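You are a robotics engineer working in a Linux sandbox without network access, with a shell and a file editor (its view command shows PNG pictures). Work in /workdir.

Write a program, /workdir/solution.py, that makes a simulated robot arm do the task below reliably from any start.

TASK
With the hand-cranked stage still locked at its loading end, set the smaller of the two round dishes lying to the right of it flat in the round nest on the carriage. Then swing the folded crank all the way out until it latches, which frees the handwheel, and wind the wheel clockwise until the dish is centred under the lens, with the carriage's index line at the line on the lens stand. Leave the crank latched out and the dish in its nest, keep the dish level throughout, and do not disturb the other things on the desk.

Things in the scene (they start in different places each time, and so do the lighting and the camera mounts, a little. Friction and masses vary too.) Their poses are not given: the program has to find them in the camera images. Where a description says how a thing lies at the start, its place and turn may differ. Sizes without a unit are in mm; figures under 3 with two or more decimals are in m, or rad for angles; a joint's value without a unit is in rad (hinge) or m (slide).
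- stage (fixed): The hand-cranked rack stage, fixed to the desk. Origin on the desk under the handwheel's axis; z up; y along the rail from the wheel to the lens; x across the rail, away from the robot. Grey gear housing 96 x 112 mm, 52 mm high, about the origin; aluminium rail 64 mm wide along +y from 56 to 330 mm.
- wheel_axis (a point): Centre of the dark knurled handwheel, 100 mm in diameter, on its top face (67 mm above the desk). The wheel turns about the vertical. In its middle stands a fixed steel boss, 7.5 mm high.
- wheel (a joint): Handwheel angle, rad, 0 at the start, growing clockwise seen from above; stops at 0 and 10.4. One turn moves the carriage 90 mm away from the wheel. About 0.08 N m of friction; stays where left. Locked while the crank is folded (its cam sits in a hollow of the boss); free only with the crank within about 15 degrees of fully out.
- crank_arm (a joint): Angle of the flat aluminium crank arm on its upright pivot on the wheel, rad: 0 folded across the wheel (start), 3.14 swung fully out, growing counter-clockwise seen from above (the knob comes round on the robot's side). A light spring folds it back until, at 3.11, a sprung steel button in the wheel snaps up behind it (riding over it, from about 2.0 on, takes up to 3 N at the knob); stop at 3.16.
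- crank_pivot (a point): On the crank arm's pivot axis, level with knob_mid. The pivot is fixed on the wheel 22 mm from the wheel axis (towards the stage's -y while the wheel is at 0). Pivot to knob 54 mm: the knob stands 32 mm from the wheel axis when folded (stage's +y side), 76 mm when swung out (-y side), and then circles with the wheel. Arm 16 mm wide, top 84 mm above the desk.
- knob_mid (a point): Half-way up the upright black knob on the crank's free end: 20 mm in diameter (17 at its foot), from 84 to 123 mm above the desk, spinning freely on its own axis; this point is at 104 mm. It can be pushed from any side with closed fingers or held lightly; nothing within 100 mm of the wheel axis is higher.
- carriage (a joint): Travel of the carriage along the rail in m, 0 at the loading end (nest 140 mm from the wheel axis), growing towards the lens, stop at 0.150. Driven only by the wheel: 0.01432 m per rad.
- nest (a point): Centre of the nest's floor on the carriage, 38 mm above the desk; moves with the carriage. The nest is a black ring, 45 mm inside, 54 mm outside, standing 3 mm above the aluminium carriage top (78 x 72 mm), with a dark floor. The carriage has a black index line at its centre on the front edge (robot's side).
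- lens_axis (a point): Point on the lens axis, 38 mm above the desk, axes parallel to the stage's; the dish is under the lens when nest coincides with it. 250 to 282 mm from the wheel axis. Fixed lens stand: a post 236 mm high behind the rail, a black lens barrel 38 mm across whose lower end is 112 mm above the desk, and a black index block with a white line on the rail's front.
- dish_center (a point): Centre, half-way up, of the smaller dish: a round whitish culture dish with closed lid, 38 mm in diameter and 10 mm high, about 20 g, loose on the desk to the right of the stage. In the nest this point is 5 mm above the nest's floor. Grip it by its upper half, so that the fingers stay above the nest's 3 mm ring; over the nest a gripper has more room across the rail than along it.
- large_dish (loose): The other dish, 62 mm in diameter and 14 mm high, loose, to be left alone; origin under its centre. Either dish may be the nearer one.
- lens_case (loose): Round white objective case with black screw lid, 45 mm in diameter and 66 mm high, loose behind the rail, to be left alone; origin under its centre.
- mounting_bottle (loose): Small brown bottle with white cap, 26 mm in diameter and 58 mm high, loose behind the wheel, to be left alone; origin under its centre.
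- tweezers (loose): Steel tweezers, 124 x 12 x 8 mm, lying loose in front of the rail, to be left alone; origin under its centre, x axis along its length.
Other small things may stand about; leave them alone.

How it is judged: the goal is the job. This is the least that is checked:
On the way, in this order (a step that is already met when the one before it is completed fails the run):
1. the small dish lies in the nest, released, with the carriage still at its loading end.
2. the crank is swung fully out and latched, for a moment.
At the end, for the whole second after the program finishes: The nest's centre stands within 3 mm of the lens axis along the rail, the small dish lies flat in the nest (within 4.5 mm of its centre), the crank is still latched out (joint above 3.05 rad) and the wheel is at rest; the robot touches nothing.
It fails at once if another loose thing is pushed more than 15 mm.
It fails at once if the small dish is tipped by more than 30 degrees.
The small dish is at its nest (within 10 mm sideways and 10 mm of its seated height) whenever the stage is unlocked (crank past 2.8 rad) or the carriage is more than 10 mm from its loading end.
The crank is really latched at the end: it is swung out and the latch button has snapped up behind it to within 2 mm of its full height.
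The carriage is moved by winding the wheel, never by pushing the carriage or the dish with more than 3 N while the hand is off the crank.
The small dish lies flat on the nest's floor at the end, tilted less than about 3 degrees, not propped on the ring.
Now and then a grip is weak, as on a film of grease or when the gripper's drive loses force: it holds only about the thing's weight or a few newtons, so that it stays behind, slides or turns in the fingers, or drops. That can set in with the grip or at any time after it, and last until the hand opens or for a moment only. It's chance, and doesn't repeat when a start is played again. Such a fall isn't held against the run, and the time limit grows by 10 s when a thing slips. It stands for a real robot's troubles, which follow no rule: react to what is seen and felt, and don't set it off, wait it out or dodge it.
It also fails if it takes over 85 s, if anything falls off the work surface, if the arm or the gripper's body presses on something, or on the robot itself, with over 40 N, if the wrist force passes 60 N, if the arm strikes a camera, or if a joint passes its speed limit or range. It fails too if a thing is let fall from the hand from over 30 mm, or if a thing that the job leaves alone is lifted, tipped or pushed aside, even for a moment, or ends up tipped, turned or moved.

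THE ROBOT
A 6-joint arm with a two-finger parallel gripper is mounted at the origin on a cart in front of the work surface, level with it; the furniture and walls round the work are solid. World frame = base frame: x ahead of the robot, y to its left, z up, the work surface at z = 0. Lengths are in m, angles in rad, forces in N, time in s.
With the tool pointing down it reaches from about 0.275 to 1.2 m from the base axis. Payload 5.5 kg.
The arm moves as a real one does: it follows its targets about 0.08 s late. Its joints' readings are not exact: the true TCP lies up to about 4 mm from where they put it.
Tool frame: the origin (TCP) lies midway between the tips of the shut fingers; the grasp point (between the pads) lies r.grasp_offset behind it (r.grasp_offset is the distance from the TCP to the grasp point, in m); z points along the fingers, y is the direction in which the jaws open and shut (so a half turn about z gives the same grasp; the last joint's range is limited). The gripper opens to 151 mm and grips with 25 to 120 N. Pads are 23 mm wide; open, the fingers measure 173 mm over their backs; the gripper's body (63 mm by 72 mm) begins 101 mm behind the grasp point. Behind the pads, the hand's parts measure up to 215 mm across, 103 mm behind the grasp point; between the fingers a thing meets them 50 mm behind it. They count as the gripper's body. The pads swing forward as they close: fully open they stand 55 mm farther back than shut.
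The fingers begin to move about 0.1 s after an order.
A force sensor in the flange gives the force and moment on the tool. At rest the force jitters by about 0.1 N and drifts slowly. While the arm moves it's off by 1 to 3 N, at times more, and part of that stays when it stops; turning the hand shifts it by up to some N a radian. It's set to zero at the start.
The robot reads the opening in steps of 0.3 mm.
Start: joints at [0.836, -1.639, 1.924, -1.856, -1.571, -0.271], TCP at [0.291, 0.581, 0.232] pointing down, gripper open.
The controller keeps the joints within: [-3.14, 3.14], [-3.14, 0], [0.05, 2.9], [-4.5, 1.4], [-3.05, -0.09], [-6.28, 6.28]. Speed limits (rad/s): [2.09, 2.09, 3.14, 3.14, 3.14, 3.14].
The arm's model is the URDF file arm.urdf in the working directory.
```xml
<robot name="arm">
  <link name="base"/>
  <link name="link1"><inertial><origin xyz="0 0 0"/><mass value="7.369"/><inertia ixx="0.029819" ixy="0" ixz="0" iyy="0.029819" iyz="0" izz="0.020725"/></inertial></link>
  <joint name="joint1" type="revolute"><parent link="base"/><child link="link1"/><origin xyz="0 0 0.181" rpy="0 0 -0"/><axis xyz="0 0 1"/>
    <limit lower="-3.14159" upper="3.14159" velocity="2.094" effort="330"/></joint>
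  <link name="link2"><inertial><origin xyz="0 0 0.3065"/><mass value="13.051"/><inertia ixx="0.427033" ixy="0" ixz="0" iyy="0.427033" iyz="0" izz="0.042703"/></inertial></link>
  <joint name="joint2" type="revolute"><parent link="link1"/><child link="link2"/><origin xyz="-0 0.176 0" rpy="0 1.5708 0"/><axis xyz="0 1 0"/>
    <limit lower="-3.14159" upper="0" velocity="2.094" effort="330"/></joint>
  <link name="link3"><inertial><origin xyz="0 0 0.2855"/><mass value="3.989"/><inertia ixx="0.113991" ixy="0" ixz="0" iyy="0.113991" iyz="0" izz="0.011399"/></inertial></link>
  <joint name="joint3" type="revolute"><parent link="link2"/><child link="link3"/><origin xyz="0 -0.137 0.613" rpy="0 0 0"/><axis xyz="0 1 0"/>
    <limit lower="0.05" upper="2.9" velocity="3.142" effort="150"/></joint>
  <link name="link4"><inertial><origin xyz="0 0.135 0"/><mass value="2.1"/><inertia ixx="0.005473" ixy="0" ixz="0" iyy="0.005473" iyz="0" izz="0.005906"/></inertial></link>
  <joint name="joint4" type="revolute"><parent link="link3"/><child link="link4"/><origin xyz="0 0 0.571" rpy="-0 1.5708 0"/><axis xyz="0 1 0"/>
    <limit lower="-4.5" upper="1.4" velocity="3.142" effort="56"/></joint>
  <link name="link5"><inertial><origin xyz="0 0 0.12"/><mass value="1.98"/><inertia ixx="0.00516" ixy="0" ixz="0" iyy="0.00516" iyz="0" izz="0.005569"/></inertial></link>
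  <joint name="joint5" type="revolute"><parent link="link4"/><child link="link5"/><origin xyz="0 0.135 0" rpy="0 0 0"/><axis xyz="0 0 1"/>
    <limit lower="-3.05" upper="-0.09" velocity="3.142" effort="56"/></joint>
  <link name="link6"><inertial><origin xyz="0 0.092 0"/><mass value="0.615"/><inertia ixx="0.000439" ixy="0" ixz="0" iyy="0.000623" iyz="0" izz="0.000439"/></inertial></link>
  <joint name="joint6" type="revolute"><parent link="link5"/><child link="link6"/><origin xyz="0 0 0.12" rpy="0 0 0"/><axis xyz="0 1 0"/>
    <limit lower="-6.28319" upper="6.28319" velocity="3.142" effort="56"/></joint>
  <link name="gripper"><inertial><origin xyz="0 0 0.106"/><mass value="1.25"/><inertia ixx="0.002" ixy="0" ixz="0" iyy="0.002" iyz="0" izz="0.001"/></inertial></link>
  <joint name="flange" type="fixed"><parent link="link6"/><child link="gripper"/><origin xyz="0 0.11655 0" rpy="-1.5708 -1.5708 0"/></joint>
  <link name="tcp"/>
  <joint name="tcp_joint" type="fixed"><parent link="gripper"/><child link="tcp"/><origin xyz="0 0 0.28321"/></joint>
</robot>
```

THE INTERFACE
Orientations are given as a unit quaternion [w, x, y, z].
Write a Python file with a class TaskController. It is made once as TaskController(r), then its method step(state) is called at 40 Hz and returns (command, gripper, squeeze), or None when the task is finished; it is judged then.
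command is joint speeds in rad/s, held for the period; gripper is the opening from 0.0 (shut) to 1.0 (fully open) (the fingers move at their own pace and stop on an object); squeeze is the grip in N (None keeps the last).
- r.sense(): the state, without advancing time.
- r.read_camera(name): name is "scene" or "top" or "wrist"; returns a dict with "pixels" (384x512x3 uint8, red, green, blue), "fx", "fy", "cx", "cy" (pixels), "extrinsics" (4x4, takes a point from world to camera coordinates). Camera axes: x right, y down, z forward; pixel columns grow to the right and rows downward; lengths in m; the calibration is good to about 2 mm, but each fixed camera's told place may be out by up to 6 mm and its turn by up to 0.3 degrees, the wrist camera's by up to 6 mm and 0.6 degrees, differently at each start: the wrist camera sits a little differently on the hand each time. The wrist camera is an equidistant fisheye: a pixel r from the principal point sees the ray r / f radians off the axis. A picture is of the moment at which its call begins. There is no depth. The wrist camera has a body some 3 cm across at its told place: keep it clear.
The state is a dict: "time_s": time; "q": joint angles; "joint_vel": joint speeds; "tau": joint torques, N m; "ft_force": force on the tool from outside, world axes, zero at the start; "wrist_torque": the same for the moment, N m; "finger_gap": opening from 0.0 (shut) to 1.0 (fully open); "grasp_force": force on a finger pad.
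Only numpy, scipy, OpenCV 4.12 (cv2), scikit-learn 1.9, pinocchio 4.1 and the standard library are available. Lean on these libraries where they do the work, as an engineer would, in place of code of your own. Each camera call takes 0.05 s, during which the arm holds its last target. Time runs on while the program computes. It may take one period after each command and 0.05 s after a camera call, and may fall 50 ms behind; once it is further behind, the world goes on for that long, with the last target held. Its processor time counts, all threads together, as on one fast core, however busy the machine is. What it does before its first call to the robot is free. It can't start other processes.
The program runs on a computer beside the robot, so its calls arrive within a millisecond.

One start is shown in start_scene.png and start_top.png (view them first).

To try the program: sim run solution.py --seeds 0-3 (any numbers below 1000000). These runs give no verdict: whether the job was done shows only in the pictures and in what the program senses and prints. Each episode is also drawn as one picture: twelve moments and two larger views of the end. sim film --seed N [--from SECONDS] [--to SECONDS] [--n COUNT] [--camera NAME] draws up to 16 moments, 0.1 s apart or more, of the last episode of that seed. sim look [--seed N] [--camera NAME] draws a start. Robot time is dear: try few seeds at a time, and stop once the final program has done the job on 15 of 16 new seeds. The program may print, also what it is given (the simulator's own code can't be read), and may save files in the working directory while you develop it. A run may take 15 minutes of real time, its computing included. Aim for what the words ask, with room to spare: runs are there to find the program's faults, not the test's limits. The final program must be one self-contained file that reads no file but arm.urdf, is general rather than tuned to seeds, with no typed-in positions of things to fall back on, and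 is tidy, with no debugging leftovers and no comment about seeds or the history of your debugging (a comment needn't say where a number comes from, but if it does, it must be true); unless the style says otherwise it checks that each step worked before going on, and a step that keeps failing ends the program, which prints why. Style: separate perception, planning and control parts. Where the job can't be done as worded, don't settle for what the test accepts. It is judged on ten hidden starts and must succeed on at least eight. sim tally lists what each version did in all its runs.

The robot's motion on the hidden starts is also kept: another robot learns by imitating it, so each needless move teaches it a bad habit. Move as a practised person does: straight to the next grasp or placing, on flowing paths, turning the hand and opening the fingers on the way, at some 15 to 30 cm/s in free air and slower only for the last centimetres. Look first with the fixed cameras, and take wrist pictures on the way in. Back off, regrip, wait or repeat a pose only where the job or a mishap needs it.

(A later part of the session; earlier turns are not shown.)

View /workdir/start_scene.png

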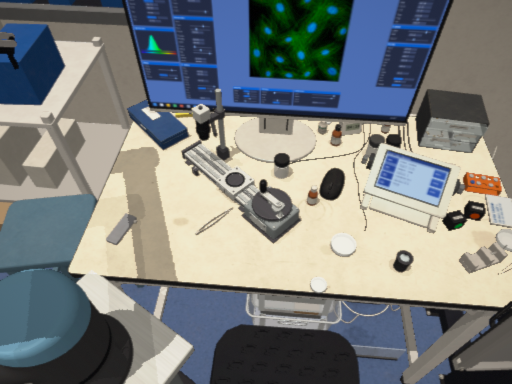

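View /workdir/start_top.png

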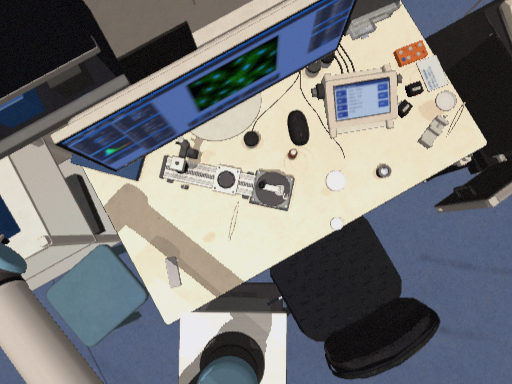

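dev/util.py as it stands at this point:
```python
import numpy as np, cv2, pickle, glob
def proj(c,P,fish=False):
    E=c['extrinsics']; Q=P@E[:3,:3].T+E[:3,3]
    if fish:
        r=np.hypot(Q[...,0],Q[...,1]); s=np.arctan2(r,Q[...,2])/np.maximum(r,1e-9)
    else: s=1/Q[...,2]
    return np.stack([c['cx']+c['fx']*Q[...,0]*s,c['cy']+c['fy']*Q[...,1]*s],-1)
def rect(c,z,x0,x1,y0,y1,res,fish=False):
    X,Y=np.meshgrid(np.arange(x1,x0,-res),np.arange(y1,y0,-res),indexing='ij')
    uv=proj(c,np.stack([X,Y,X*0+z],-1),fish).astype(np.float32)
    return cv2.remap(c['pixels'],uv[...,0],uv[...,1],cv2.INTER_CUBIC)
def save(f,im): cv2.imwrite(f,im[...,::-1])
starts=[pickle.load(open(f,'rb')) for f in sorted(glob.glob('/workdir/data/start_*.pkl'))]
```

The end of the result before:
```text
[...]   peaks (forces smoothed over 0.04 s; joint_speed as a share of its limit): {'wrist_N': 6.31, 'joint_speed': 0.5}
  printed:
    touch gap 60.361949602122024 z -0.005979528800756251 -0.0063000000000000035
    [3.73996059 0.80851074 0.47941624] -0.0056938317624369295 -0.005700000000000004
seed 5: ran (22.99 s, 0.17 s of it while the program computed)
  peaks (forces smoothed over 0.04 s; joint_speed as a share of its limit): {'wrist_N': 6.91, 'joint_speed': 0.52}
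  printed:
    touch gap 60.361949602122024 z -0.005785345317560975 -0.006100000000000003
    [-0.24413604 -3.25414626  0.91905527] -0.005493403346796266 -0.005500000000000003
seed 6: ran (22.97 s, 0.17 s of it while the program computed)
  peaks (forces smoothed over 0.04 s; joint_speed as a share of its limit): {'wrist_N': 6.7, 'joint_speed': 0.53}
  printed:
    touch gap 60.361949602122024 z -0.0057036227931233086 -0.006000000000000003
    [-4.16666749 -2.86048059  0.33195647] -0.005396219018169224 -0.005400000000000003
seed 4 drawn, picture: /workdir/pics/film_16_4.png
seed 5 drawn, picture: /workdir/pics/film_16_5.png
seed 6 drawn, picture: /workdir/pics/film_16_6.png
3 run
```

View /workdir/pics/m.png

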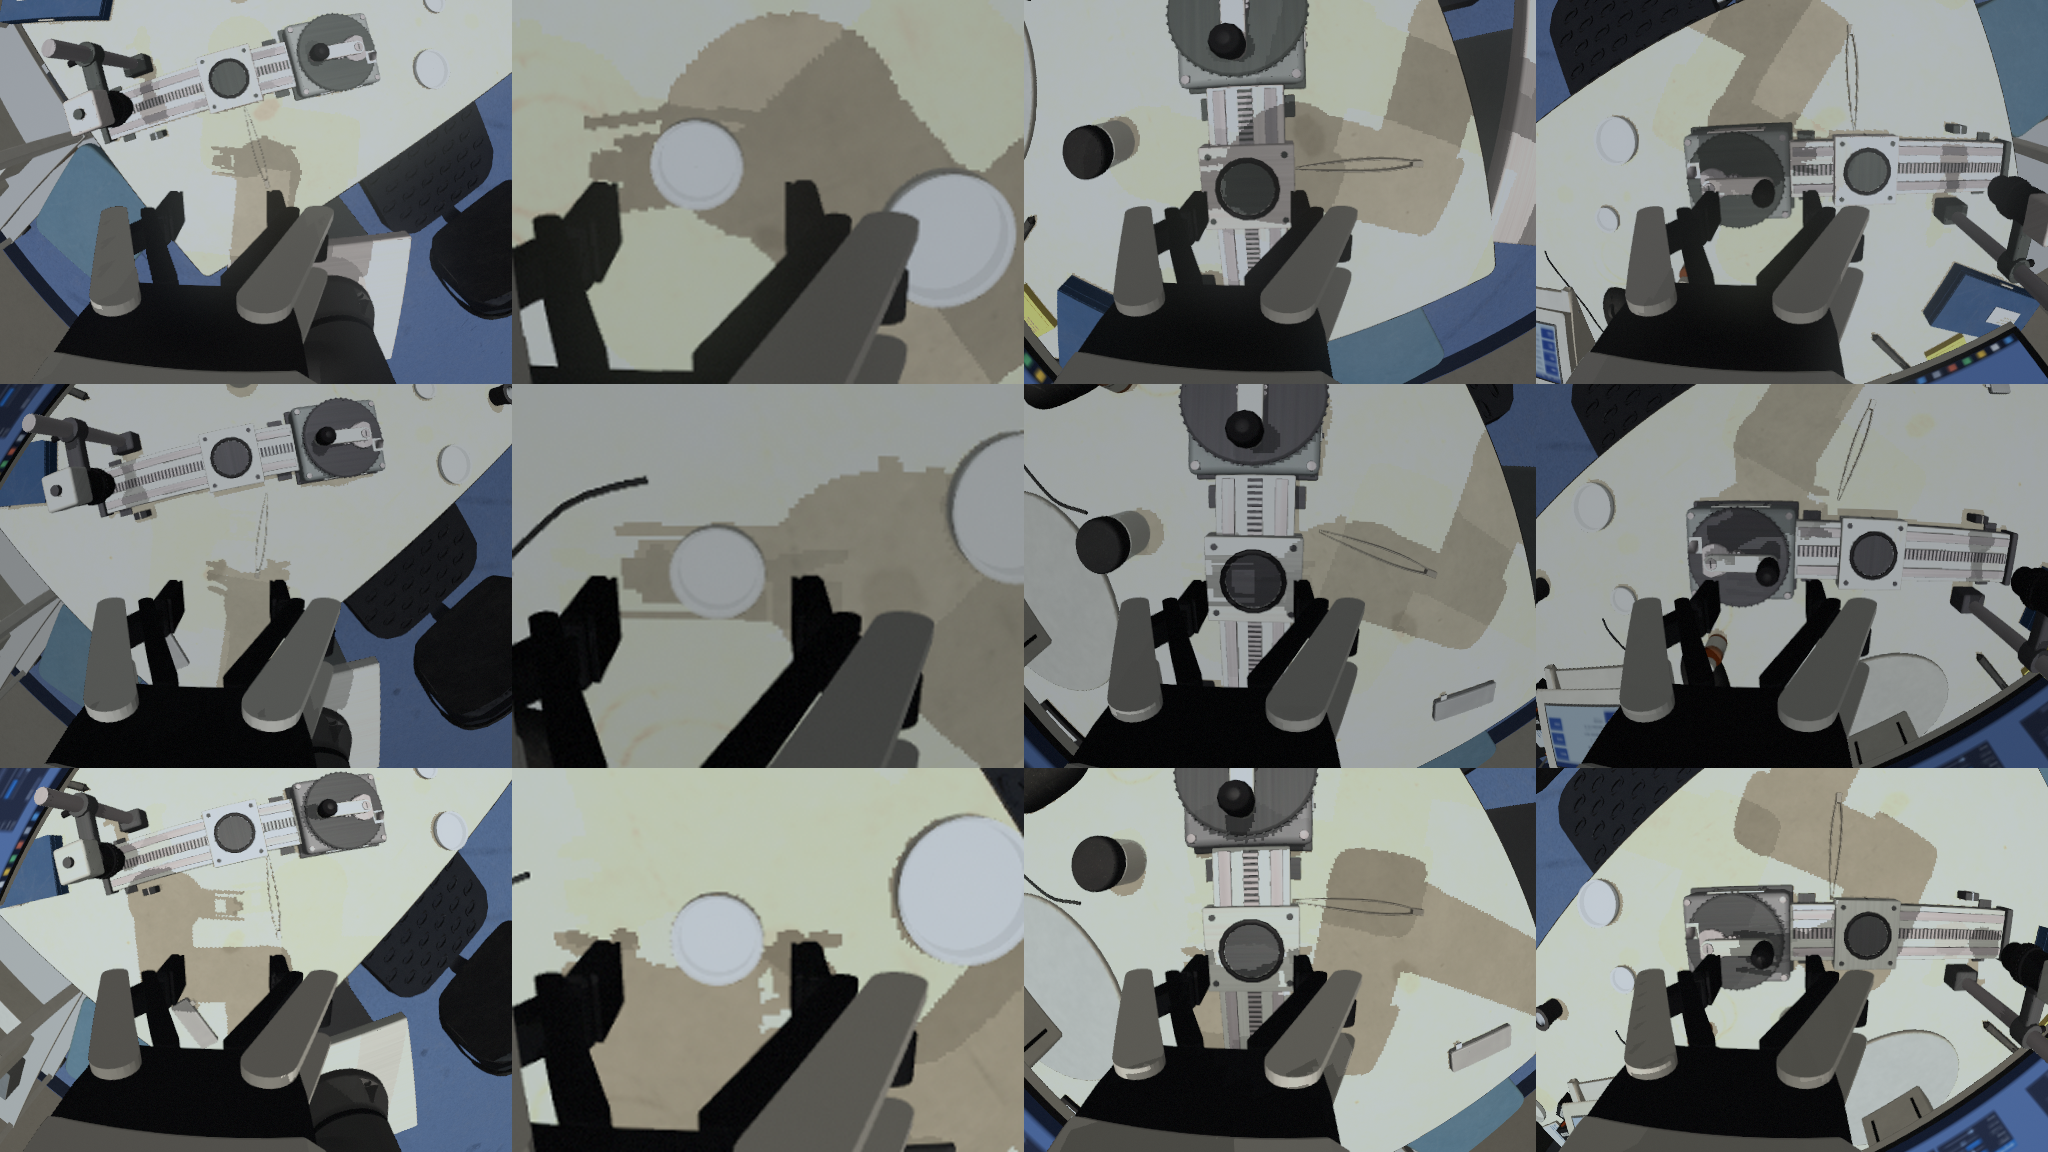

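```bash
cd /workdir; cat > dev/p1_head.py <<'E'
"""Load the small dish into the stage's nest, latch the crank out and wind the dish under the lens.

Parts: the arm's model, perception, planning, control, and the task that ties them together.
Lengths are in m, angles in rad, forces in N, times in s.
"""
from collections import namedtuple

import cv2
import numpy as np
import pinocchio as pin
from scipy.interpolate import BSpline
from scipy.ndimage import map_coordinates

cv2.setNumThreads(1)

PERIOD = 0.025
UP = np.array([0.0, 0.0, 1.0])

# The hand.
MAX_GAP = 0.151
FINGER_LINK = 0.080
PAD_HALF_WIDTH = 0.0115
FINGER_HALF_WIDTH = 0.0125
SQUEEZE = 25.0

# The stage, in its own frame.
HOUSING_HALF_SIZE = (0.048, 0.056)
WHEEL_RADIUS, WHEEL_BOTTOM, WHEEL_TOP = 0.050, 0.055, 0.067
PIVOT_RADIUS, CRANK_LENGTH, CRANK_HALF_WIDTH, CRANK_TOP = 0.022, 0.054, 0.008, 0.084
CRANK_LATCHED, CRANK_STOP = 3.11, 3.16
KNOB_RADIUS, KNOB_TOP = 0.010, 0.123
TRAVEL_PER_RAD = 0.01432
NEST_START, NEST_FLOOR, RING_RADIUS, RING_TOP = 0.140, 0.038, 0.027, 0.041
LENS_RANGE = (0.250, 0.282)
INDEX_X, INDEX_TOP = -0.048, 0.030

# The dishes.
DISH_RADIUS, DISH_HEIGHT = 0.019, 0.010
LARGE_DISH_RADIUS, LARGE_DISH_HEIGHT = 0.031, 0.014


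class Failure(Exception):
    """A step cannot be completed; the message says why."""


# ---------------------------------------------------------------------------------------------
# Geometry and the arm's model
# ---------------------------------------------------------------------------------------------

def level_pose(position, yaw=0.0):
    """Pose with z up, turned by yaw."""
    c, s = np.cos(yaw), np.sin(yaw)
    return np.array([[c, -s, 0, position[0]], [s, c, 0, position[1]],
                     [0, 0, 1, position[2]], [0, 0, 0, 1.0]])


def apply(pose, points):
    return np.asarray(points) @ pose[:3, :3].T + pose[:3, 3]


def heading(angle):
    """Level unit vector(s)."""
    return np.stack([np.cos(angle), np.sin(angle), np.zeros_like(angle)], -1)


def tip_setback(gap):
    """How far the fingertips stand behind the TCP at this opening."""
    return FINGER_LINK - np.sqrt(FINGER_LINK ** 2 - (gap / 2) ** 2)


def knob_pose(wheel, crank):
    """Pose of the knob's axis in the stage's frame, with y along the crank arm."""
    pivot = level_pose([0, 0, 0], -wheel) @ level_pose([0, -PIVOT_RADIUS, 0], crank)
    return pivot @ level_pose([0, CRANK_LENGTH, 0])


class Arm:
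    """Kinematics. The hand always points down; its yaw is that of the tool's x axis."""

    def __init__(self):
        self.model = pin.buildModelFromUrdf("arm.urdf")
        self.data = self.model.createData()
        self.tcp = self.model.getFrameId("tcp")

    def forward(self, q):
        pin.framesForwardKinematics(self.model, self.data, q)
        return self.data.oMf[self.tcp].homogeneous

    def inverse(self, position, yaw, q):
        """Joint angles near q that put the TCP at this position and yaw."""
        rotation = level_pose(position, yaw)[:3, :3] @ np.diag([1.0, -1.0, -1.0])
        for _ in range(3):
            pose = self.forward(q)
            error = np.r_[position - pose[:3, 3], pin.log3(rotation @ pose[:3, :3].T)]
            jacobian = pin.computeFrameJacobian(self.model, self.data, q, self.tcp,
                                                pin.LOCAL_WORLD_ALIGNED)
            q = q + np.linalg.solve(jacobian, error)
        return q


E
cat > dev/p2_perc.py <<'E'
# ---------------------------------------------------------------------------------------------
# Perception: pictures and the first survey with the fixed cameras
# ---------------------------------------------------------------------------------------------

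class Picture:
    """A camera picture, with the robot's state at the moment it was taken."""

    def __init__(self, frame, state, fisheye):
        self.rgb = frame["pixels"].astype(np.float32)
        self.grey = cv2.cvtColor(self.rgb, cv2.COLOR_RGB2GRAY)
        self.focal = np.array([frame["fx"], frame["fy"]])
        self.centre = np.array([frame["cx"], frame["cy"]])
        self.extrinsics = np.asarray(frame["extrinsics"])
        self.fisheye = fisheye
        self.q = np.array(state["q"])
        self.gap = state["finger_gap"] * MAX_GAP

    def project(self, points):
        """Pixels of points given in camera coordinates."""
        sideways, depth = points[..., :2], points[..., 2:]
        if not self.fisheye:
            return self.centre + self.focal * sideways / depth
        radius = np.maximum(np.linalg.norm(sideways, axis=-1, keepdims=True), 1e-9)
        return self.centre + self.focal * sideways * np.arctan2(radius, depth) / radius

    def contains(self, pixels, margin):
        size = np.array(self.grey.shape[::-1])
        return np.all((pixels > margin) & (pixels < size - 1 - margin), axis=-1)

    def rectify(self, image, points):
        """The image as it falls on a grid of world points."""
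        return sample(image, self.project(apply(self.extrinsics, points)))


def sample(image, pixels):
    return cv2.remap(image, pixels.astype(np.float32), None, cv2.INTER_LINEAR,
                     borderMode=cv2.BORDER_REPLICATE)


def plane_grid(x_range, y_range, step, z=0.0):
    x, y = np.meshgrid(np.arange(*x_range, step), np.arange(*y_range, step), indexing="ij")
    return np.stack([x, y, np.full_like(x, z)], -1)


def peak(score):
    return np.unravel_index(np.argmax(score), score.shape)


def survey_stage(top):
    """Rough (x, y, yaw) of the stage, by matching a sketch of the wheel and nest from above."""
    step = 0.004
    grid = plane_grid((0.1, 1.05), (-0.6, 0.7), step, (WHEEL_TOP + RING_TOP) / 2)
    image = top.rectify(top.grey, grid)
    patch = plane_grid((-0.072, 0.073), (-0.140, 0.141), step)
    matches = []
    for yaw in np.radians(np.arange(-42, 43, 3)):
        stage = level_pose(-NEST_START / 2 * heading(yaw + np.pi / 2), yaw)
        x, y, _ = np.moveaxis(apply(np.linalg.inv(stage), patch), -1, 0)
        sketch = np.ones(x.shape, np.float32)
        sketch[(abs(x) < HOUSING_HALF_SIZE[0]) & (abs(y) < HOUSING_HALF_SIZE[1])] = 0.35
        sketch[np.hypot(x, y) < WHEEL_RADIUS] = 0.1
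        sketch[(abs(x) < CRANK_HALF_WIDTH) & (abs(y + 0.005) < CRANK_LENGTH / 2)] = 0.9
        sketch[np.hypot(x, y - NEST_START) < RING_RADIUS] = 0.0
        score = cv2.matchTemplate(image, sketch, cv2.TM_CCOEFF_NORMED)
        origin = grid[peak(score)] - patch[0, 0] + stage[:3, 3]
        matches.append((score.max(), origin[0], origin[1], yaw))
    best = max(matches)
    if best[0] < 0.5:
        raise Failure("the stage is not to be seen in the top camera")
    return np.array(best[1:])


def pale_disc_score(picture, grid, step, radius):
    """For each grid point, how well a pale disc of this radius fits there (0 to 1)."""
    red, green, blue = np.moveaxis(picture.rectify(picture.rgb, grid), -1, 0)
    grey = (red + green + blue) / 3
    xx = yy = xy = 0.0
    for channel in (grey, 2.5 * (blue - (red + green) / 2), 2.5 * (red - green)):
        smooth = cv2.GaussianBlur(channel, (0, 0), 0.7)
        dx, dy = cv2.Sobel(smooth, -1, 0, 1) / 8, cv2.Sobel(smooth, -1, 1, 0) / 8
        xx, yy, xy = xx + dx * dx, yy + dy * dy, xy + dx * dy
    energy = xx + yy + 8.0
    reach = int(radius / step) + 4
    u, v = np.mgrid[-reach:reach + 1, -reach:reach + 1] * step
    rim = np.exp(-0.5 * ((np.hypot(u, v) - radius) / 0.002) ** 2)
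    rim /= rim.sum()
    twice = 2 * np.arctan2(v, u)
    roundness = (cv2.filter2D((xx - yy) / energy, -1, rim * np.cos(twice))
                 + cv2.filter2D(2 * xy / energy, -1, rim * np.sin(twice)))
    inside = (np.hypot(u, v) < 0.8 * radius).astype(float)
    dull = (blue < 0.8 * np.median(blue)).astype(np.float32)
    return roundness * (1 - cv2.filter2D(dull, -1, inside / inside.sum())) ** 2


def survey_dish(top, scene, stage, x_range, y_range, radius, height):
    """Score and rough centre of the best pale disc that both fixed cameras see in an area."""
    step = 0.002
    grid = apply(stage, plane_grid(x_range, y_range, step, height))
    from_scene = cv2.dilate(pale_disc_score(scene, grid, step, radius), np.ones((9, 9)))
    score = (pale_disc_score(top, grid, step, radius) + from_scene) / 2
    return score.max(), grid[peak(score)]


# ---------------------------------------------------------------------------------------------
# Perception: fine tracking with the wrist camera
# ---------------------------------------------------------------------------------------------

# Level edges of a thing in its own frame, with their outward normals. `frame(x, hand)` gives that
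# frame for the tracker's state x; `dark` says whether the thing is darker than what is round it.
Outline = namedtuple("Outline", "frame points normals dark")

# The tracker's state. DISH is the underside's centre in the world, HELD the same in the tool frame.
MOUNT_TURN, MOUNT_SHIFT, JOINT_ERROR = slice(0, 3), slice(3, 6), slice(6, 12)
STAGE, DISH, HELD = slice(12, 15), slice(15, 18), slice(18, 21)
WHEEL, CRANK, LENS = slice(21, 22), slice(22, 23), slice(23, 24)
STATE_SIZE = 24


def stage_frame(x, hand=None):
    return level_pose([*x[STAGE][:2], 0.0], x[STAGE][2])


def nest_frame(x, hand=None):
    return stage_frame(x) @ level_pose([0, NEST_START + TRAVEL_PER_RAD * x[WHEEL][0], 0])


def knob_frame(x, hand=None):
    return stage_frame(x) @ knob_pose(x[WHEEL][0], x[CRANK][0])


def index_frame(x, hand=None):
    return stage_frame(x) @ level_pose([INDEX_X, x[LENS][0], INDEX_TOP])


def dish_frame(x, hand=None):
    return level_pose(x[DISH])


def held_frame(x, hand):
    return level_pose(apply(hand, x[HELD]))


def hand_frame(x, hand):
    return hand


class Tracker:
    """Kalman filter over the camera's mount, the joints' errors and the poses of the things.

    Each measurement projects a known outline into a wrist picture and finds the edges near it.
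    """

    def __init__(self, arm, stage):
        self.arm = arm
        self.x = np.zeros(STATE_SIZE)
        self.cov = np.zeros((STATE_SIZE, STATE_SIZE))
        self.reset(MOUNT_TURN, 0.0, 0.007)
        self.reset(MOUNT_SHIFT, 0.0, 0.004)
        self.reset(JOINT_ERROR, 0.0, 0.001)
        self.reset(STAGE, stage, [0.007, 0.007, 0.04])
        self.reset(LENS, np.mean(LENS_RANGE), 0.012)
        self.picture = self.told_mount = None
        self.holding = False

    def reset(self, part, value, spread):
        """Forget what is known of a part of the state and start from this value."""
        self.x[part] = value
        self.cov[part, :] = self.cov[:, part] = 0.0
        self.cov[part, part] = np.diag(np.broadcast_to(spread, self.x[part].shape) ** 2)

    def spread(self, part):
        return np.sqrt(np.diag(self.cov)[part].max())

    def load(self, picture, holding=False):
        self.picture, self.holding = picture, holding
        self.told_mount = np.linalg.inv(picture.extrinsics @ self.arm.forward(picture.q))

    def poses(self, x):
        """World poses of the hand and the camera when the picture was taken."""
        hand = self.arm.forward(self.picture.q + x[JOINT_ERROR])
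        correction = np.eye(4)
        correction[:3, :3], correction[:3, 3] = pin.exp3(x[MOUNT_TURN]), x[MOUNT_SHIFT]
        return hand, hand @ self.told_mount @ correction

    def pixels(self, frame, points, x):
        hand, camera = self.poses(x)
        return self.picture.project(apply(np.linalg.inv(camera) @ frame(x, hand), points))

    def eye(self, frame):
        """The camera's place in a thing's frame."""
        hand, camera = self.poses(self.x)
        return apply(np.linalg.inv(frame(self.x, hand)), camera[:3, 3])

    def in_view(self, frame, points):
        """Which points are in the picture and hidden by neither the hand nor the dish in it."""
        hand, _ = self.poses(self.x)
        eye = self.eye(hand_frame)
        rays = apply(np.linalg.inv(hand) @ frame(self.x, hand), points) - eye
        at_tips = eye + rays * (-tip_setback(self.picture.gap) - eye[2]) / rays[:, 2:]
        ahead = at_tips[:, 0] > FINGER_HALF_WIDTH + 0.002
        between = (abs(at_tips[:, 1]) < self.picture.gap / 2 - 0.002) & (at_tips[:, 0] > -0.030)
        clear = ahead | between
        if self.holding and frame is not held_frame:
            clear &= np.linalg.norm(at_tips[:, :2] - self.x[HELD][:2], axis=1) > DISH_RADIUS + 0.004
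        return clear & self.picture.contains(self.pixels(frame, points, self.x), 6)

    def jacobian(self, frame, points):
        """Predicted pixels, and their derivatives by the state."""
        pixels = self.pixels(frame, points, self.x)
        moved = [self.pixels(frame, points, self.x + step) for step in 1e-6 * np.eye(STATE_SIZE)]
        return pixels, (np.stack(moved, -1) - pixels[..., None]) / 1e-6

    def correct(self, rows, offsets, noise):
        """Kalman update that gives little weight to the measurements that disagree with the rest."""
        predicted = rows @ self.cov @ rows.T + noise
        variance = np.full(len(offsets), 1.0)
        for _ in range(5):
            weighted = np.linalg.solve(predicted + np.diag(variance), offsets)
            misfit = variance * weighted
            variance = 0.4 ** 2 * (1 + (misfit / 0.5) ** 2) ** 2
        gain = np.linalg.solve(predicted + np.diag(variance), rows @ self.cov).T
        return gain, misfit

    def measure(self, outline, min_points=12, min_support=0.55):
        """Look for an outline near its predicted place; if it is there, update the state."""
        frame, points, normals, dark = outline
        if frame is not hand_frame:
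            seen = self.in_view(frame, points)
            points, normals = points[seen], normals[seen]
        if len(points) < min_points:
            return False
        pixels, jacobian = self.jacobian(frame, points)
        along = self.pixels(frame, points + 1e-4 * np.cross(UP, normals), self.x) - pixels
        outward = self.pixels(frame, points + 1e-4 * normals, self.x) - pixels
        across = along[:, ::-1] * [1, -1] / np.linalg.norm(along, axis=1, keepdims=True)
        across *= np.sign(np.sum(across * outward, axis=1, keepdims=True))

        image = self.picture.grey if dark else self.picture.rgb[..., 2].copy()
        brightening = across if dark else -across
        drift = jacobian.mean(axis=0)
        shift = best_shift(image, pixels, brightening, drift @ self.cov @ drift.T)
        edges, found = edge_offsets(image, pixels + shift, brightening)
        if found.sum() < max(min_points, min_support * len(points)):
            return False
        normal = brightening[found]
        offsets = edges[found] + normal @ shift
        rows = np.einsum("ni,nij->nj", normal, jacobian[found])
        shared_noise = 0.2 ** 2 * (normal @ normal.T + 1.0)
        gain, misfit = self.correct(rows, offsets, shared_noise)
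        if np.sum(abs(misfit) < 1.0) < min_support * len(points):
            return False
        self.x = self.x + gain @ offsets
        self.cov = self.cov - gain @ rows @ self.cov
        self.cov = (self.cov + self.cov.T) / 2
        return True

    def cylinder(self, frame, radius, bottom, top, dark, count=48):
        """Silhouette of an upright cylinder: its top rim on the far side, its foot on the near."""
        normals = heading(np.linspace(0, 2 * np.pi, count, endpoint=False))
        points = radius * normals
        near = (self.eye(frame) - points)[:, :2] * normals[:, :2]
        points[:, 2] = np.where(near.sum(axis=1) > 0, bottom, top)
        return Outline(frame, points, normals, dark)

    def see_fingers(self):
        half_gap, z = self.picture.gap / 2, -tip_setback(self.picture.gap)
        points, normals = [], []
        for side in (-1, 1):
            for x in np.linspace(-0.008, 0.008, 7):
                points.append([x, side * half_gap, z])
                normals.append([0, -side, 0])
            for y in np.linspace(0.0045, 0.0075, 4):
                points.append([FINGER_HALF_WIDTH, side * (half_gap + y), z])
                normals.append([1, 0, 0])
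        outline = Outline(hand_frame, np.array(points), np.array(normals, float), True)
        return self.measure(outline, min_support=0.85)

    def see_nest(self):
        return self.measure(self.cylinder(nest_frame, RING_RADIUS, NEST_FLOOR, RING_TOP, True))

    def see_wheel(self):
        return self.measure(self.cylinder(stage_frame, WHEEL_RADIUS, WHEEL_BOTTOM, WHEEL_TOP, True, 72))

    def see_dish(self, frame=dish_frame):
        return self.measure(self.cylinder(frame, DISH_RADIUS, DISH_HEIGHT, DISH_HEIGHT, False))


def best_shift(image, pixels, brightening, shift_cov):
    """The plausible whole-pixel shift that lays an outline best on the image's edges."""
    shift_cov = shift_cov + np.eye(2)
    reach = np.minimum(np.ceil(3.5 * np.sqrt(np.diag(shift_cov))), 32)
    shifts = np.mgrid[-reach[0]:reach[0] + 1, -reach[1]:reach[1] + 1].reshape(2, -1).T
    shifted = pixels + shifts[:, None]
    bright, dim = sample(image, shifted + 1.2 * brightening), sample(image, shifted - 1.2 * brightening)
    contrast = (bright - dim) / (bright + dim + 10.0)
    score = np.mean(np.maximum(contrast, 0) / (abs(contrast) + 0.06), axis=1)
    distance = np.einsum("ni,ij,nj->n", shifts, np.linalg.inv(shift_cov), shifts)
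    return shifts[np.argmax(score - 0.005 * distance)]


def edge_offsets(image, pixels, brightening):
    """Distance from each pixel to the strongest brightening near it, and whether there is one."""
    steps = np.arange(-3.5, 3.51, 0.25)
    path = pixels[:, None] + steps[:, None] * brightening[:, None]
    profile = map_coordinates(image, [path[..., 1], path[..., 0]], order=1, mode="nearest")
    slope, steps = profile[:, 6:] - profile[:, :-6], steps[3:-3]
    best = slope.argmax(axis=1)
    strength = slope.max(axis=1)
    weight = np.maximum(slope - 0.5 * strength[:, None], 1e-6) * (abs(steps - steps[best, None]) < 1.3)
    found = (strength > 4.0) & (best > 0) & (best < len(steps) - 1)
    return weight @ steps / weight.sum(axis=1), found


E
cat > dev/off.py <<'E'
from util import *
import os,time,sys; os.chdir('/workdir')
exec(open('dev/p1_head.py').read()+open('dev/p2_perc.py').read())
np.set_printoptions(precision=2,suppress=True,linewidth=200)
arm=Arm()
def survey(d,st):
    top,scene=[Picture(d[n],st,False) for n in('top','scene')]
    s=survey_stage(top); S=level_pose([*s[:2],0],s[2])
    return s,survey_dish(top,scene,S,(-0.2,0.2),(-0.38,-0.06),DISH_RADIUS,0.008),survey_dish(top,scene,S,(-0.2,0.2),(-0.38,-0.06),LARGE_DISH_RADIUS,0.011),S
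def runex(e,verbose=False,sel=None):
    s,(sc,D),_,S=survey(e['fixed'],e['pics'][0]['state'])
    T=Tracker(arm,s); T.reset(DISH,[*D[:2],0],[0.007,0.007,0.0001])
    for i,p in enumerate(e['pics']):
        if i<5 or (sel and i not in sel): continue
        T.load(Picture(p,p['state'],True)); t=time.process_time()
        ok=[T.see_fingers(),T.see_nest(),T.see_wheel(),T.see_dish()]
        if verbose: print(i,p['tag'],np.array(ok)*1,T.x[:12]*1e3,T.x[12:17]*1e3,'%.0fms'%((time.process_time()-t)*1e3))
    return T
EX=[pickle.load(open(f,'rb')) for f in sorted(glob.glob('data/ex_*'))]
if __name__=='__main__':
    for d in starts:
        s,a,b,S=survey(d,d['state']); print(s,a[0].round(2),apply(np.linalg.inv(S),a[1])*1e3,b[0].round(2),apply(np.linalg.inv(S),b[1])*1e3)
    for e in EX[:2]: runex(e,True)
E
cd dev; python3 off.py
```

```text
[ 0.54 -0.14 -0.21] 0.9 [  78. -210.    8.] 0.91 [ -42. -156.   11.]
[ 0.43 -0.05  0.16] 0.92 [ -38. -212.    8.] 0.92 [  70. -164.   11.]
[ 0.5  -0.12 -0.1 ] 0.83 [  62. -170.    8.] 0.87 [ -44. -190.   11.]
[ 0.52 -0.14 -0.16] 0.89 [  66. -172.    8.] 0.9 [ -52. -172.   11.]
[ 0.5  -0.15  0.05] 0.9 [  62. -182.    8.] 0.92 [ -44. -210.   11.]
[ 0.43 -0.02  0.16] 0.64 [  66. -190.    8.] 0.63 [ -38. -154.   11.]
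[ 0.52 -0.13  0.  ] 0.61 [  66. -166.    8.] 0.64 [ -54. -190.   11.]
[ 0.5  -0.08  0.1 ] 0.86 [  68. -180.    8.] 0.88 [ -62. -198.   11.]
[ 0.47 -0.02  0.1 ] 0.84 [  62. -202.    8.] 0.85 [ -54. -184.   11.]
[ 0.51 -0.1  -0.21] 0.88 [  74. -154.    8.] 0.89 [ -40. -168.   11.]
[ 0.48 -0.08 -0.1 ] 0.92 [  60. -188.    8.] 0.93 [ -42. -166.   11.]
[ 0.47 -0.08 -0.21] 0.9 [ -28. -178.    8.] 0.92 [  78. -196.   11.]
5 in1 [1 1 1 0] [ 4.23  3.88  2.59 -1.44 -5.15  2.41  0.01 -0.11 -0.19 -0.06 -0.08 -0.01] [ 536.   -142.13 -198.38  570.08 -362.1 ] 17ms
6 in1 [1 1 1 1] [ 8.88  3.3   2.65 -1.3  -4.09  2.59  0.08 -0.22 -0.5  -0.28 -0.02 -0.09] [ 537.14 -142.06 -199.27  565.99 -365.38] 15ms
7 in1 [1 1 1 1] [ 9.77  2.93  2.92 -1.21 -3.86  2.56  0.09 -0.47 -0.78 -0.3  -0.02 -0.07] [ 537.46 -142.29 -199.85  566.41 -366.06] 14ms
8 in1 [1 1 1 0] [10.    2.5   3.04 -1.1  -3.81  2.61  0.09 -0.63 -0.98 -0.33 -0.01 -0.07] [ 537.57 -142.31 -200.62  566.56 -366.19] 10ms
9 in2 [1 1 1 0] [10.    2.27  3.09 -1.05 -3.81  2.66  0.09 -0.77 -1.13 -0.34 -0.03 -0.09] [ 537.65 -142.35 -201.02  566.66 -366.29] 11ms
10 in2 [1 1 1 0] [ 9.58  1.89  3.04 -0.96 -3.9   2.69  0.09 -0.91 -1.32 -0.37 -0.06 -0.16] [ 537.74 -142.33 -201.18  566.76 -366.24] 11ms
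11 in2 [1 1 1 0] [ 8.63  1.81  3.   -0.94 -4.11  2.69  0.09 -1.1  -1.48 -0.43 -0.09 -0.23] [ 537.78 -142.36 -200.84  566.77 -366.27] 10ms
12 in2 [1 0 1 0] [ 7.89  1.94  3.   -0.97 -4.28  2.74  0.09 -1.2  -1.57 -0.48 -0.09 -0.2 ] [ 537.74 -142.35 -200.81  566.7  -366.26] 7ms
13 in2 [1 0 0 1] [ 7.06  1.66  2.92 -0.9  -4.47  2.72  0.08 -1.16 -1.61 -0.51 -0.12 -0.35] [ 537.7  -142.26 -200.51  566.55 -365.82] 10ms
14 in2 [1 0 0 1] [ 6.    1.82  2.83 -0.95 -4.72  2.79  0.08 -1.04 -1.73 -0.58 -0.04 -0.54] [ 537.68 -142.13 -199.99  566.55 -365.43] 8ms
15 in2 [1 0 0 1] [ 5.55  1.99  2.82 -0.99 -4.82  2.85  0.08 -0.95 -1.81 -0.62  0.02 -0.62] [ 537.68 -142.09 -199.75  566.57 -365.29] 8ms
16 in2 [1 0 0 1] [ 5.4   2.05  2.82 -1.01 -4.86  2.88  0.07 -0.88 -1.86 -0.62  0.04 -0.69] [ 537.69 -142.07 -199.63  566.61 -365.23] 7ms
17 hover [1 0 0 1] [ 5.28  2.07  2.82 -1.02 -4.89  2.91  0.07 -0.87 -1.9  -0.64  0.06 -0.76] [ 537.71 -142.05 -199.54  566.66 -365.19] 6ms
18 down [1 0 0 1] [ 5.28  2.06  2.84 -1.02 -4.89  2.93  0.07 -0.86 -1.92 -0.64  0.05 -0.8 ] [ 537.72 -142.05 -199.52  566.67 -365.17] 7ms
19 down [1 0 0 1] [ 4.71  2.44  2.81 -1.11 -5.02  2.95  0.07 -0.76 -2.01 -0.66  0.23 -0.91] [ 537.73 -141.96 -199.16  566.75 -365.04] 7ms
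20 down [1 0 0 1] [ 3.71  3.13  2.76 -1.27 -5.25  2.97  0.06 -0.62 -2.14 -0.74  0.57 -1.12] [ 537.77 -141.81 -198.55  566.91 -364.85] 8ms
21 down [1 0 0 1] [ 2.85  3.6   2.71 -1.38 -5.45  2.96  0.06 -0.51 -2.24 -0.85  0.81 -1.28] [ 537.81 -141.69 -198.07  567.05 -364.73] 7ms
22 low [1 0 0 1] [ 2.42  3.93  2.71 -1.45 -5.54  2.96  0.05 -0.44 -2.3  -0.87  0.97 -1.38] [ 537.82 -141.62 -197.81  567.11 -364.65] 8ms
23 tonest [1 0 0 1] [ 2.38  4.13  2.72 -1.5  -5.55  2.97  0.05 -0.43 -2.33 -0.83  1.08 -1.42] [ 537.83 -141.58 -197.71  567.15 -364.62] 7ms
24 tonest [1 0 0 1] [ 2.16  4.38  2.73 -1.56 -5.61  2.97  0.05 -0.36 -2.36 -0.94  1.19 -1.42] [ 537.87 -141.56 -197.61  567.2  -364.62] 7ms
25 tonest [1 0 1 0] [ 2.02  4.48  2.77 -1.58 -5.64  2.96  0.05 -0.38 -2.36 -1.01  1.23 -1.42] [ 537.89 -141.57 -197.6   567.24 -364.61] 7ms
26 tonest [1 1 1 0] [ 2.13  5.23  2.86 -1.74 -5.61  2.89  0.06 -0.37 -2.44 -1.28  1.8  -1.27] [ 538.17 -141.51 -197.77  567.51 -364.56] 12ms
27 tonest [1 1 1 0] [ 2.52  5.5   2.9  -1.8  -5.52  2.86  0.06 -0.4  -2.51 -1.29  2.17 -1.19] [ 538.33 -141.43 -198.24  567.66 -364.51] 11ms
28 nest [1 1 1 0] [ 2.65  5.57  2.92 -1.82 -5.49  2.84  0.05 -0.46 -2.57 -1.3   2.32 -1.17] [ 538.42 -141.4  -198.37  567.75 -364.5 ] 11ms
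29 nest [1 1 1 0] [ 2.59  5.61  2.91 -1.82 -5.5   2.83  0.05 -0.55 -2.54 -1.29  2.43 -1.26] [ 538.43 -141.33 -198.45  567.79 -364.44] 10ms
30 nest [1 1 1 0] [ 2.46  5.56  2.93 -1.81 -5.53  2.8   0.05 -0.69 -2.41 -1.51  2.54 -1.31] [ 538.5  -141.27 -198.57  567.85 -364.41] 11ms
31 nestlow [1 1 1 0] [ 2.29  5.64  2.92 -1.83 -5.57  2.78  0.05 -0.84 -2.29 -1.62  2.73 -1.44] [ 538.53 -141.14 -198.58  567.91 -364.31] 11ms
32 toknob [1 1 1 0] [ 2.24  5.84  2.93 -1.87 -5.58  2.76  0.05 -0.85 -2.34 -1.66  2.92 -1.45] [ 538.61 -141.09 -198.54  568.   -364.28] 12ms
33 toknob [1 1 1 1] [ 1.85  7.    2.92 -2.14 -5.67  2.72  0.04 -0.78 -2.26 -1.95  3.79 -1.59] [ 538.79 -140.74 -198.02  568.27 -364.03] 15ms
34 toknob [1 1 1 1] [ 1.92  7.83  2.85 -2.33 -5.65  2.72  0.03 -0.71 -2.3  -1.93  4.41 -1.69] [ 538.89 -140.48 -197.64  568.42 -363.85] 16ms
35 toknob [1 1 1 0] [ 1.79  8.07  2.82 -2.39 -5.68  2.69  0.02 -0.86 -2.19 -1.96  4.61 -1.7 ] [ 538.87 -140.38 -197.48  568.45 -363.73] 12ms
36 knob [1 1 1 0] [ 1.71  8.23  2.81 -2.42 -5.69  2.68  0.01 -0.96 -2.12 -2.    4.76 -1.71] [ 538.87 -140.31 -197.42  568.48 -363.66] 11ms
37 out [1 1 1 0] [ 1.7   8.34  2.82 -2.45 -5.69  2.66  0.   -1.08 -2.05 -1.94  4.91 -1.75] [ 538.84 -140.22 -197.33  568.47 -363.56] 11ms
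38 touch [1 0 0 0] [ 1.69  8.34  2.82 -2.45 -5.7   2.65  0.   -1.07 -2.05 -1.95  4.9  -1.74] [ 538.84 -140.22 -197.33  568.47 -363.56] 4ms
39 touch [1 0 0 0] [ 1.69  8.33  2.86 -2.44 -5.69  2.65  0.   -1.06 -2.05 -1.95  4.9  -1.78] [ 538.84 -140.23 -197.33  568.47 -363.56] 4ms
40 touch [0 0 0 0] [ 1.69  8.33  2.86 -2.44 -5.69  2.65  0.   -1.06 -2.05 -1.95  4.9  -1.78] [ 538.84 -140.23 -197.33  568.47 -363.56] 3ms
5 in1 [1 1 1 0] [ 0.43  2.42  7.43  0.26  0.07 -2.52  0.03 -0.13 -0.19 -0.02 -0.01  0.03] [ 440.43  -21.38  162.38  528.2  -196.76] 16ms
6 in1 [1 1 1 1] [ 5.1  -0.22  7.72  0.9   1.16 -2.7   0.1  -0.28 -0.67 -0.32  0.18  0.11] [ 441.28  -20.44  161.18  534.93 -206.76] 16ms
7 in1 [1 1 1 1] [ 6.79 -1.65  7.96  1.25  1.56 -2.81  0.09 -0.46 -1.08 -0.48  0.3   0.13] [ 441.76  -20.17  160.32  535.62 -206.76] 15ms
8 in1 [1 1 1 0] [ 7.09 -2.24  8.06  1.39  1.64 -2.8   0.09 -0.55 -1.31 -0.53  0.37  0.12] [ 441.9   -20.06  159.85  535.83 -206.76] 11ms
9 in2 [1 1 1 0] [ 6.94 -2.69  8.03  1.5   1.6  -2.8   0.09 -0.65 -1.53 -0.52  0.34  0.08] [ 441.98  -20.04  159.47  535.96 -206.77] 12ms
10 in2 [1 1 1 0] [ 6.45 -3.31  7.96  1.65  1.49 -2.77  0.08 -0.72 -1.75 -0.55  0.3  -0.  ] [ 442.03  -19.95  159.39  535.96 -206.62] 12ms
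11 in2 [1 1 1 0] [ 8.12 -3.14  7.73  1.61  1.87 -2.82  0.09 -0.74 -1.71 -0.5   0.39 -0.27] [ 442.42  -19.87  159.6   536.61 -206.72] 12ms
12 in2 [1 0 1 0] [ 9.81 -2.79  7.6   1.53  2.26 -2.9   0.09 -0.76 -1.56 -0.36  0.53 -0.47] [ 442.7   -19.81  160.15  537.09 -206.79] 8ms
13 in2 [1 0 0 1] [ 9.57 -4.44  7.08  1.91  2.19 -2.93  0.06 -0.82 -1.57 -0.21  0.37 -1.09] [ 442.69  -19.47  160.66  537.02 -205.51] 11ms
14 in2 [1 0 0 1] [ 9.05 -4.86  6.77  2.01  2.06 -2.89  0.04 -0.7  -1.65 -0.12  0.52 -1.65] [ 442.68  -19.19  161.38  537.12 -204.76] 7ms
15 in2 [1 0 0 1] [ 8.51 -4.77  6.68  1.98  1.93 -2.83  0.03 -0.46 -1.75 -0.09  0.69 -2.01] [ 442.66  -19.01  161.92  537.14 -204.34] 7ms
16 in2 [1 0 0 1] [ 8.53 -4.78  6.7   1.98  1.93 -2.8   0.04 -0.38 -1.79 -0.03  0.75 -2.21] [ 442.67  -18.95  162.09  537.18 -204.2 ] 10ms
17 hover [1 0 0 1] [ 8.57 -4.78  6.76  1.98  1.94 -2.77  0.04 -0.33 -1.81 -0.    0.78 -2.34] [ 442.67  -18.93  162.15  537.2  -204.14] 8ms
18 down [1 0 0 1] [ 8.54 -4.77  6.84  1.98  1.93 -2.75  0.04 -0.29 -1.84  0.01  0.8  -2.44] [ 442.67  -18.92  162.19  537.2  -204.1 ] 7ms
19 down [1 0 0 1] [ 7.99 -4.49  6.85  1.91  1.8  -2.74  0.03 -0.18 -1.91 -0.07  0.98 -2.61] [ 442.68  -18.84  162.51  537.26 -203.97] 8ms
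20 down [1 0 0 1] [ 6.74 -3.86  6.84  1.76  1.5  -2.73  0.02 -0.04 -2.04 -0.28  1.36 -2.92] [ 442.74  -18.69  163.15  537.43 -203.75] 7ms
21 down [1 0 0 1] [ 5.82 -3.58  6.82  1.7   1.29 -2.73  0.02  0.04 -2.11 -0.5   1.58 -3.15] [ 442.79  -18.59  163.59  537.59 -203.63] 8ms
22 low [1 0 0 1] [ 5.29 -3.45  6.84  1.67  1.17 -2.74  0.01  0.1  -2.14 -0.64  1.69 -3.31] [ 442.82  -18.53  163.82  537.68 -203.56] 7ms
23 tonest [1 0 0 1] [ 5.08 -3.45  6.89  1.67  1.12 -2.72  0.01  0.07 -2.16 -0.73  1.71 -3.37] [ 442.85  -18.53  163.85  537.72 -203.57] 8ms
24 tonest [1 0 0 1] [ 4.75 -3.46  6.89  1.67  1.04 -2.71  0.02  0.01 -2.21 -0.84  1.74 -3.44] [ 442.9   -18.53  163.93  537.8  -203.59] 7ms
25 tonest [1 0 1 1] [ 3.94 -2.64  6.89  1.48  0.85 -2.73  0.03  0.13 -2.23 -1.29  2.18 -3.67] [ 443.11  -18.41  164.58  538.03 -203.51] 11ms
26 tonest [1 1 1 0] [ 4.03 -1.76  6.97  1.28  0.88 -2.8   0.04  0.15 -2.25 -1.49  2.73 -3.61] [ 443.33  -18.31  164.44  538.21 -203.38] 11ms
27 tonest [1 1 1 0] [ 4.15 -1.45  7.03  1.21  0.9  -2.82  0.04  0.15 -2.31 -1.53  2.97 -3.61] [ 443.43  -18.26  164.15  538.31 -203.34] 11ms
28 nest [1 1 1 0] [ 4.23 -1.33  7.08  1.18  0.92 -2.82  0.04  0.13 -2.36 -1.55  3.11 -3.62] [ 443.51  -18.22  164.05  538.39 -203.32] 11ms
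29 nest [1 1 1 0] [ 4.25 -1.36  7.07  1.19  0.93 -2.84  0.04  0.04 -2.38 -1.54  3.19 -3.66] [ 443.54  -18.18  163.88  538.44 -203.3 ] 10ms
30 nest [1 1 1 0] [ 4.07 -1.45  7.06  1.22  0.89 -2.9   0.03 -0.15 -2.23 -1.68  3.32 -3.76] [ 443.56  -18.07  163.68  538.47 -203.22] 10ms
31 nestlow [1 1 1 0] [ 3.91 -1.52  7.07  1.24  0.86 -2.95  0.03 -0.32 -2.14 -1.78  3.45 -3.89] [ 443.59  -17.98  163.53  538.52 -203.15] 11ms
32 toknob [1 1 1 0] [ 3.8  -1.41  7.08  1.22  0.83 -2.95  0.03 -0.37 -2.15 -1.83  3.56 -3.94] [ 443.63  -17.95  163.51  538.59 -203.12] 11ms
33 toknob [1 1 1 1] [ 3.23 -0.45  7.03  0.99  0.7  -2.99  0.03 -0.27 -2.16 -2.05  4.28 -4.34] [ 443.79  -17.6   164.25  538.8  -202.88] 14ms
34 toknob [1 1 1 1] [ 3.32 -0.11  7.05  0.9   0.72 -2.97  0.03 -0.15 -2.22 -1.99  4.47 -4.49] [ 443.82  -17.51  164.54  538.83 -202.84] 14ms
35 toknob [1 1 1 0] [ 3.2  -0.01  7.09  0.88  0.69 -2.98  0.02 -0.24 -2.15 -2.02  4.56 -4.53] [ 443.8   -17.47  164.6   538.83 -202.78] 11ms
36 knob [1 1 1 0] [ 3.18  0.03  7.12  0.87  0.69 -2.98  0.01 -0.28 -2.11 -2.03  4.59 -4.56] [ 443.79  -17.46  164.64  538.82 -202.76] 11ms
37 out [1 1 1 0] [ 3.2   0.07  7.13  0.86  0.69 -2.97  0.01 -0.24 -2.18 -2.03  4.66 -4.6 ] [ 443.84  -17.42  164.7   538.88 -202.76] 11ms
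38 touch [1 0 0 0] [ 3.21  0.06  7.17  0.86  0.69 -2.96  0.01 -0.24 -2.19 -2.03  4.66 -4.62] [ 443.84  -17.43  164.69  538.88 -202.76] 4ms
```

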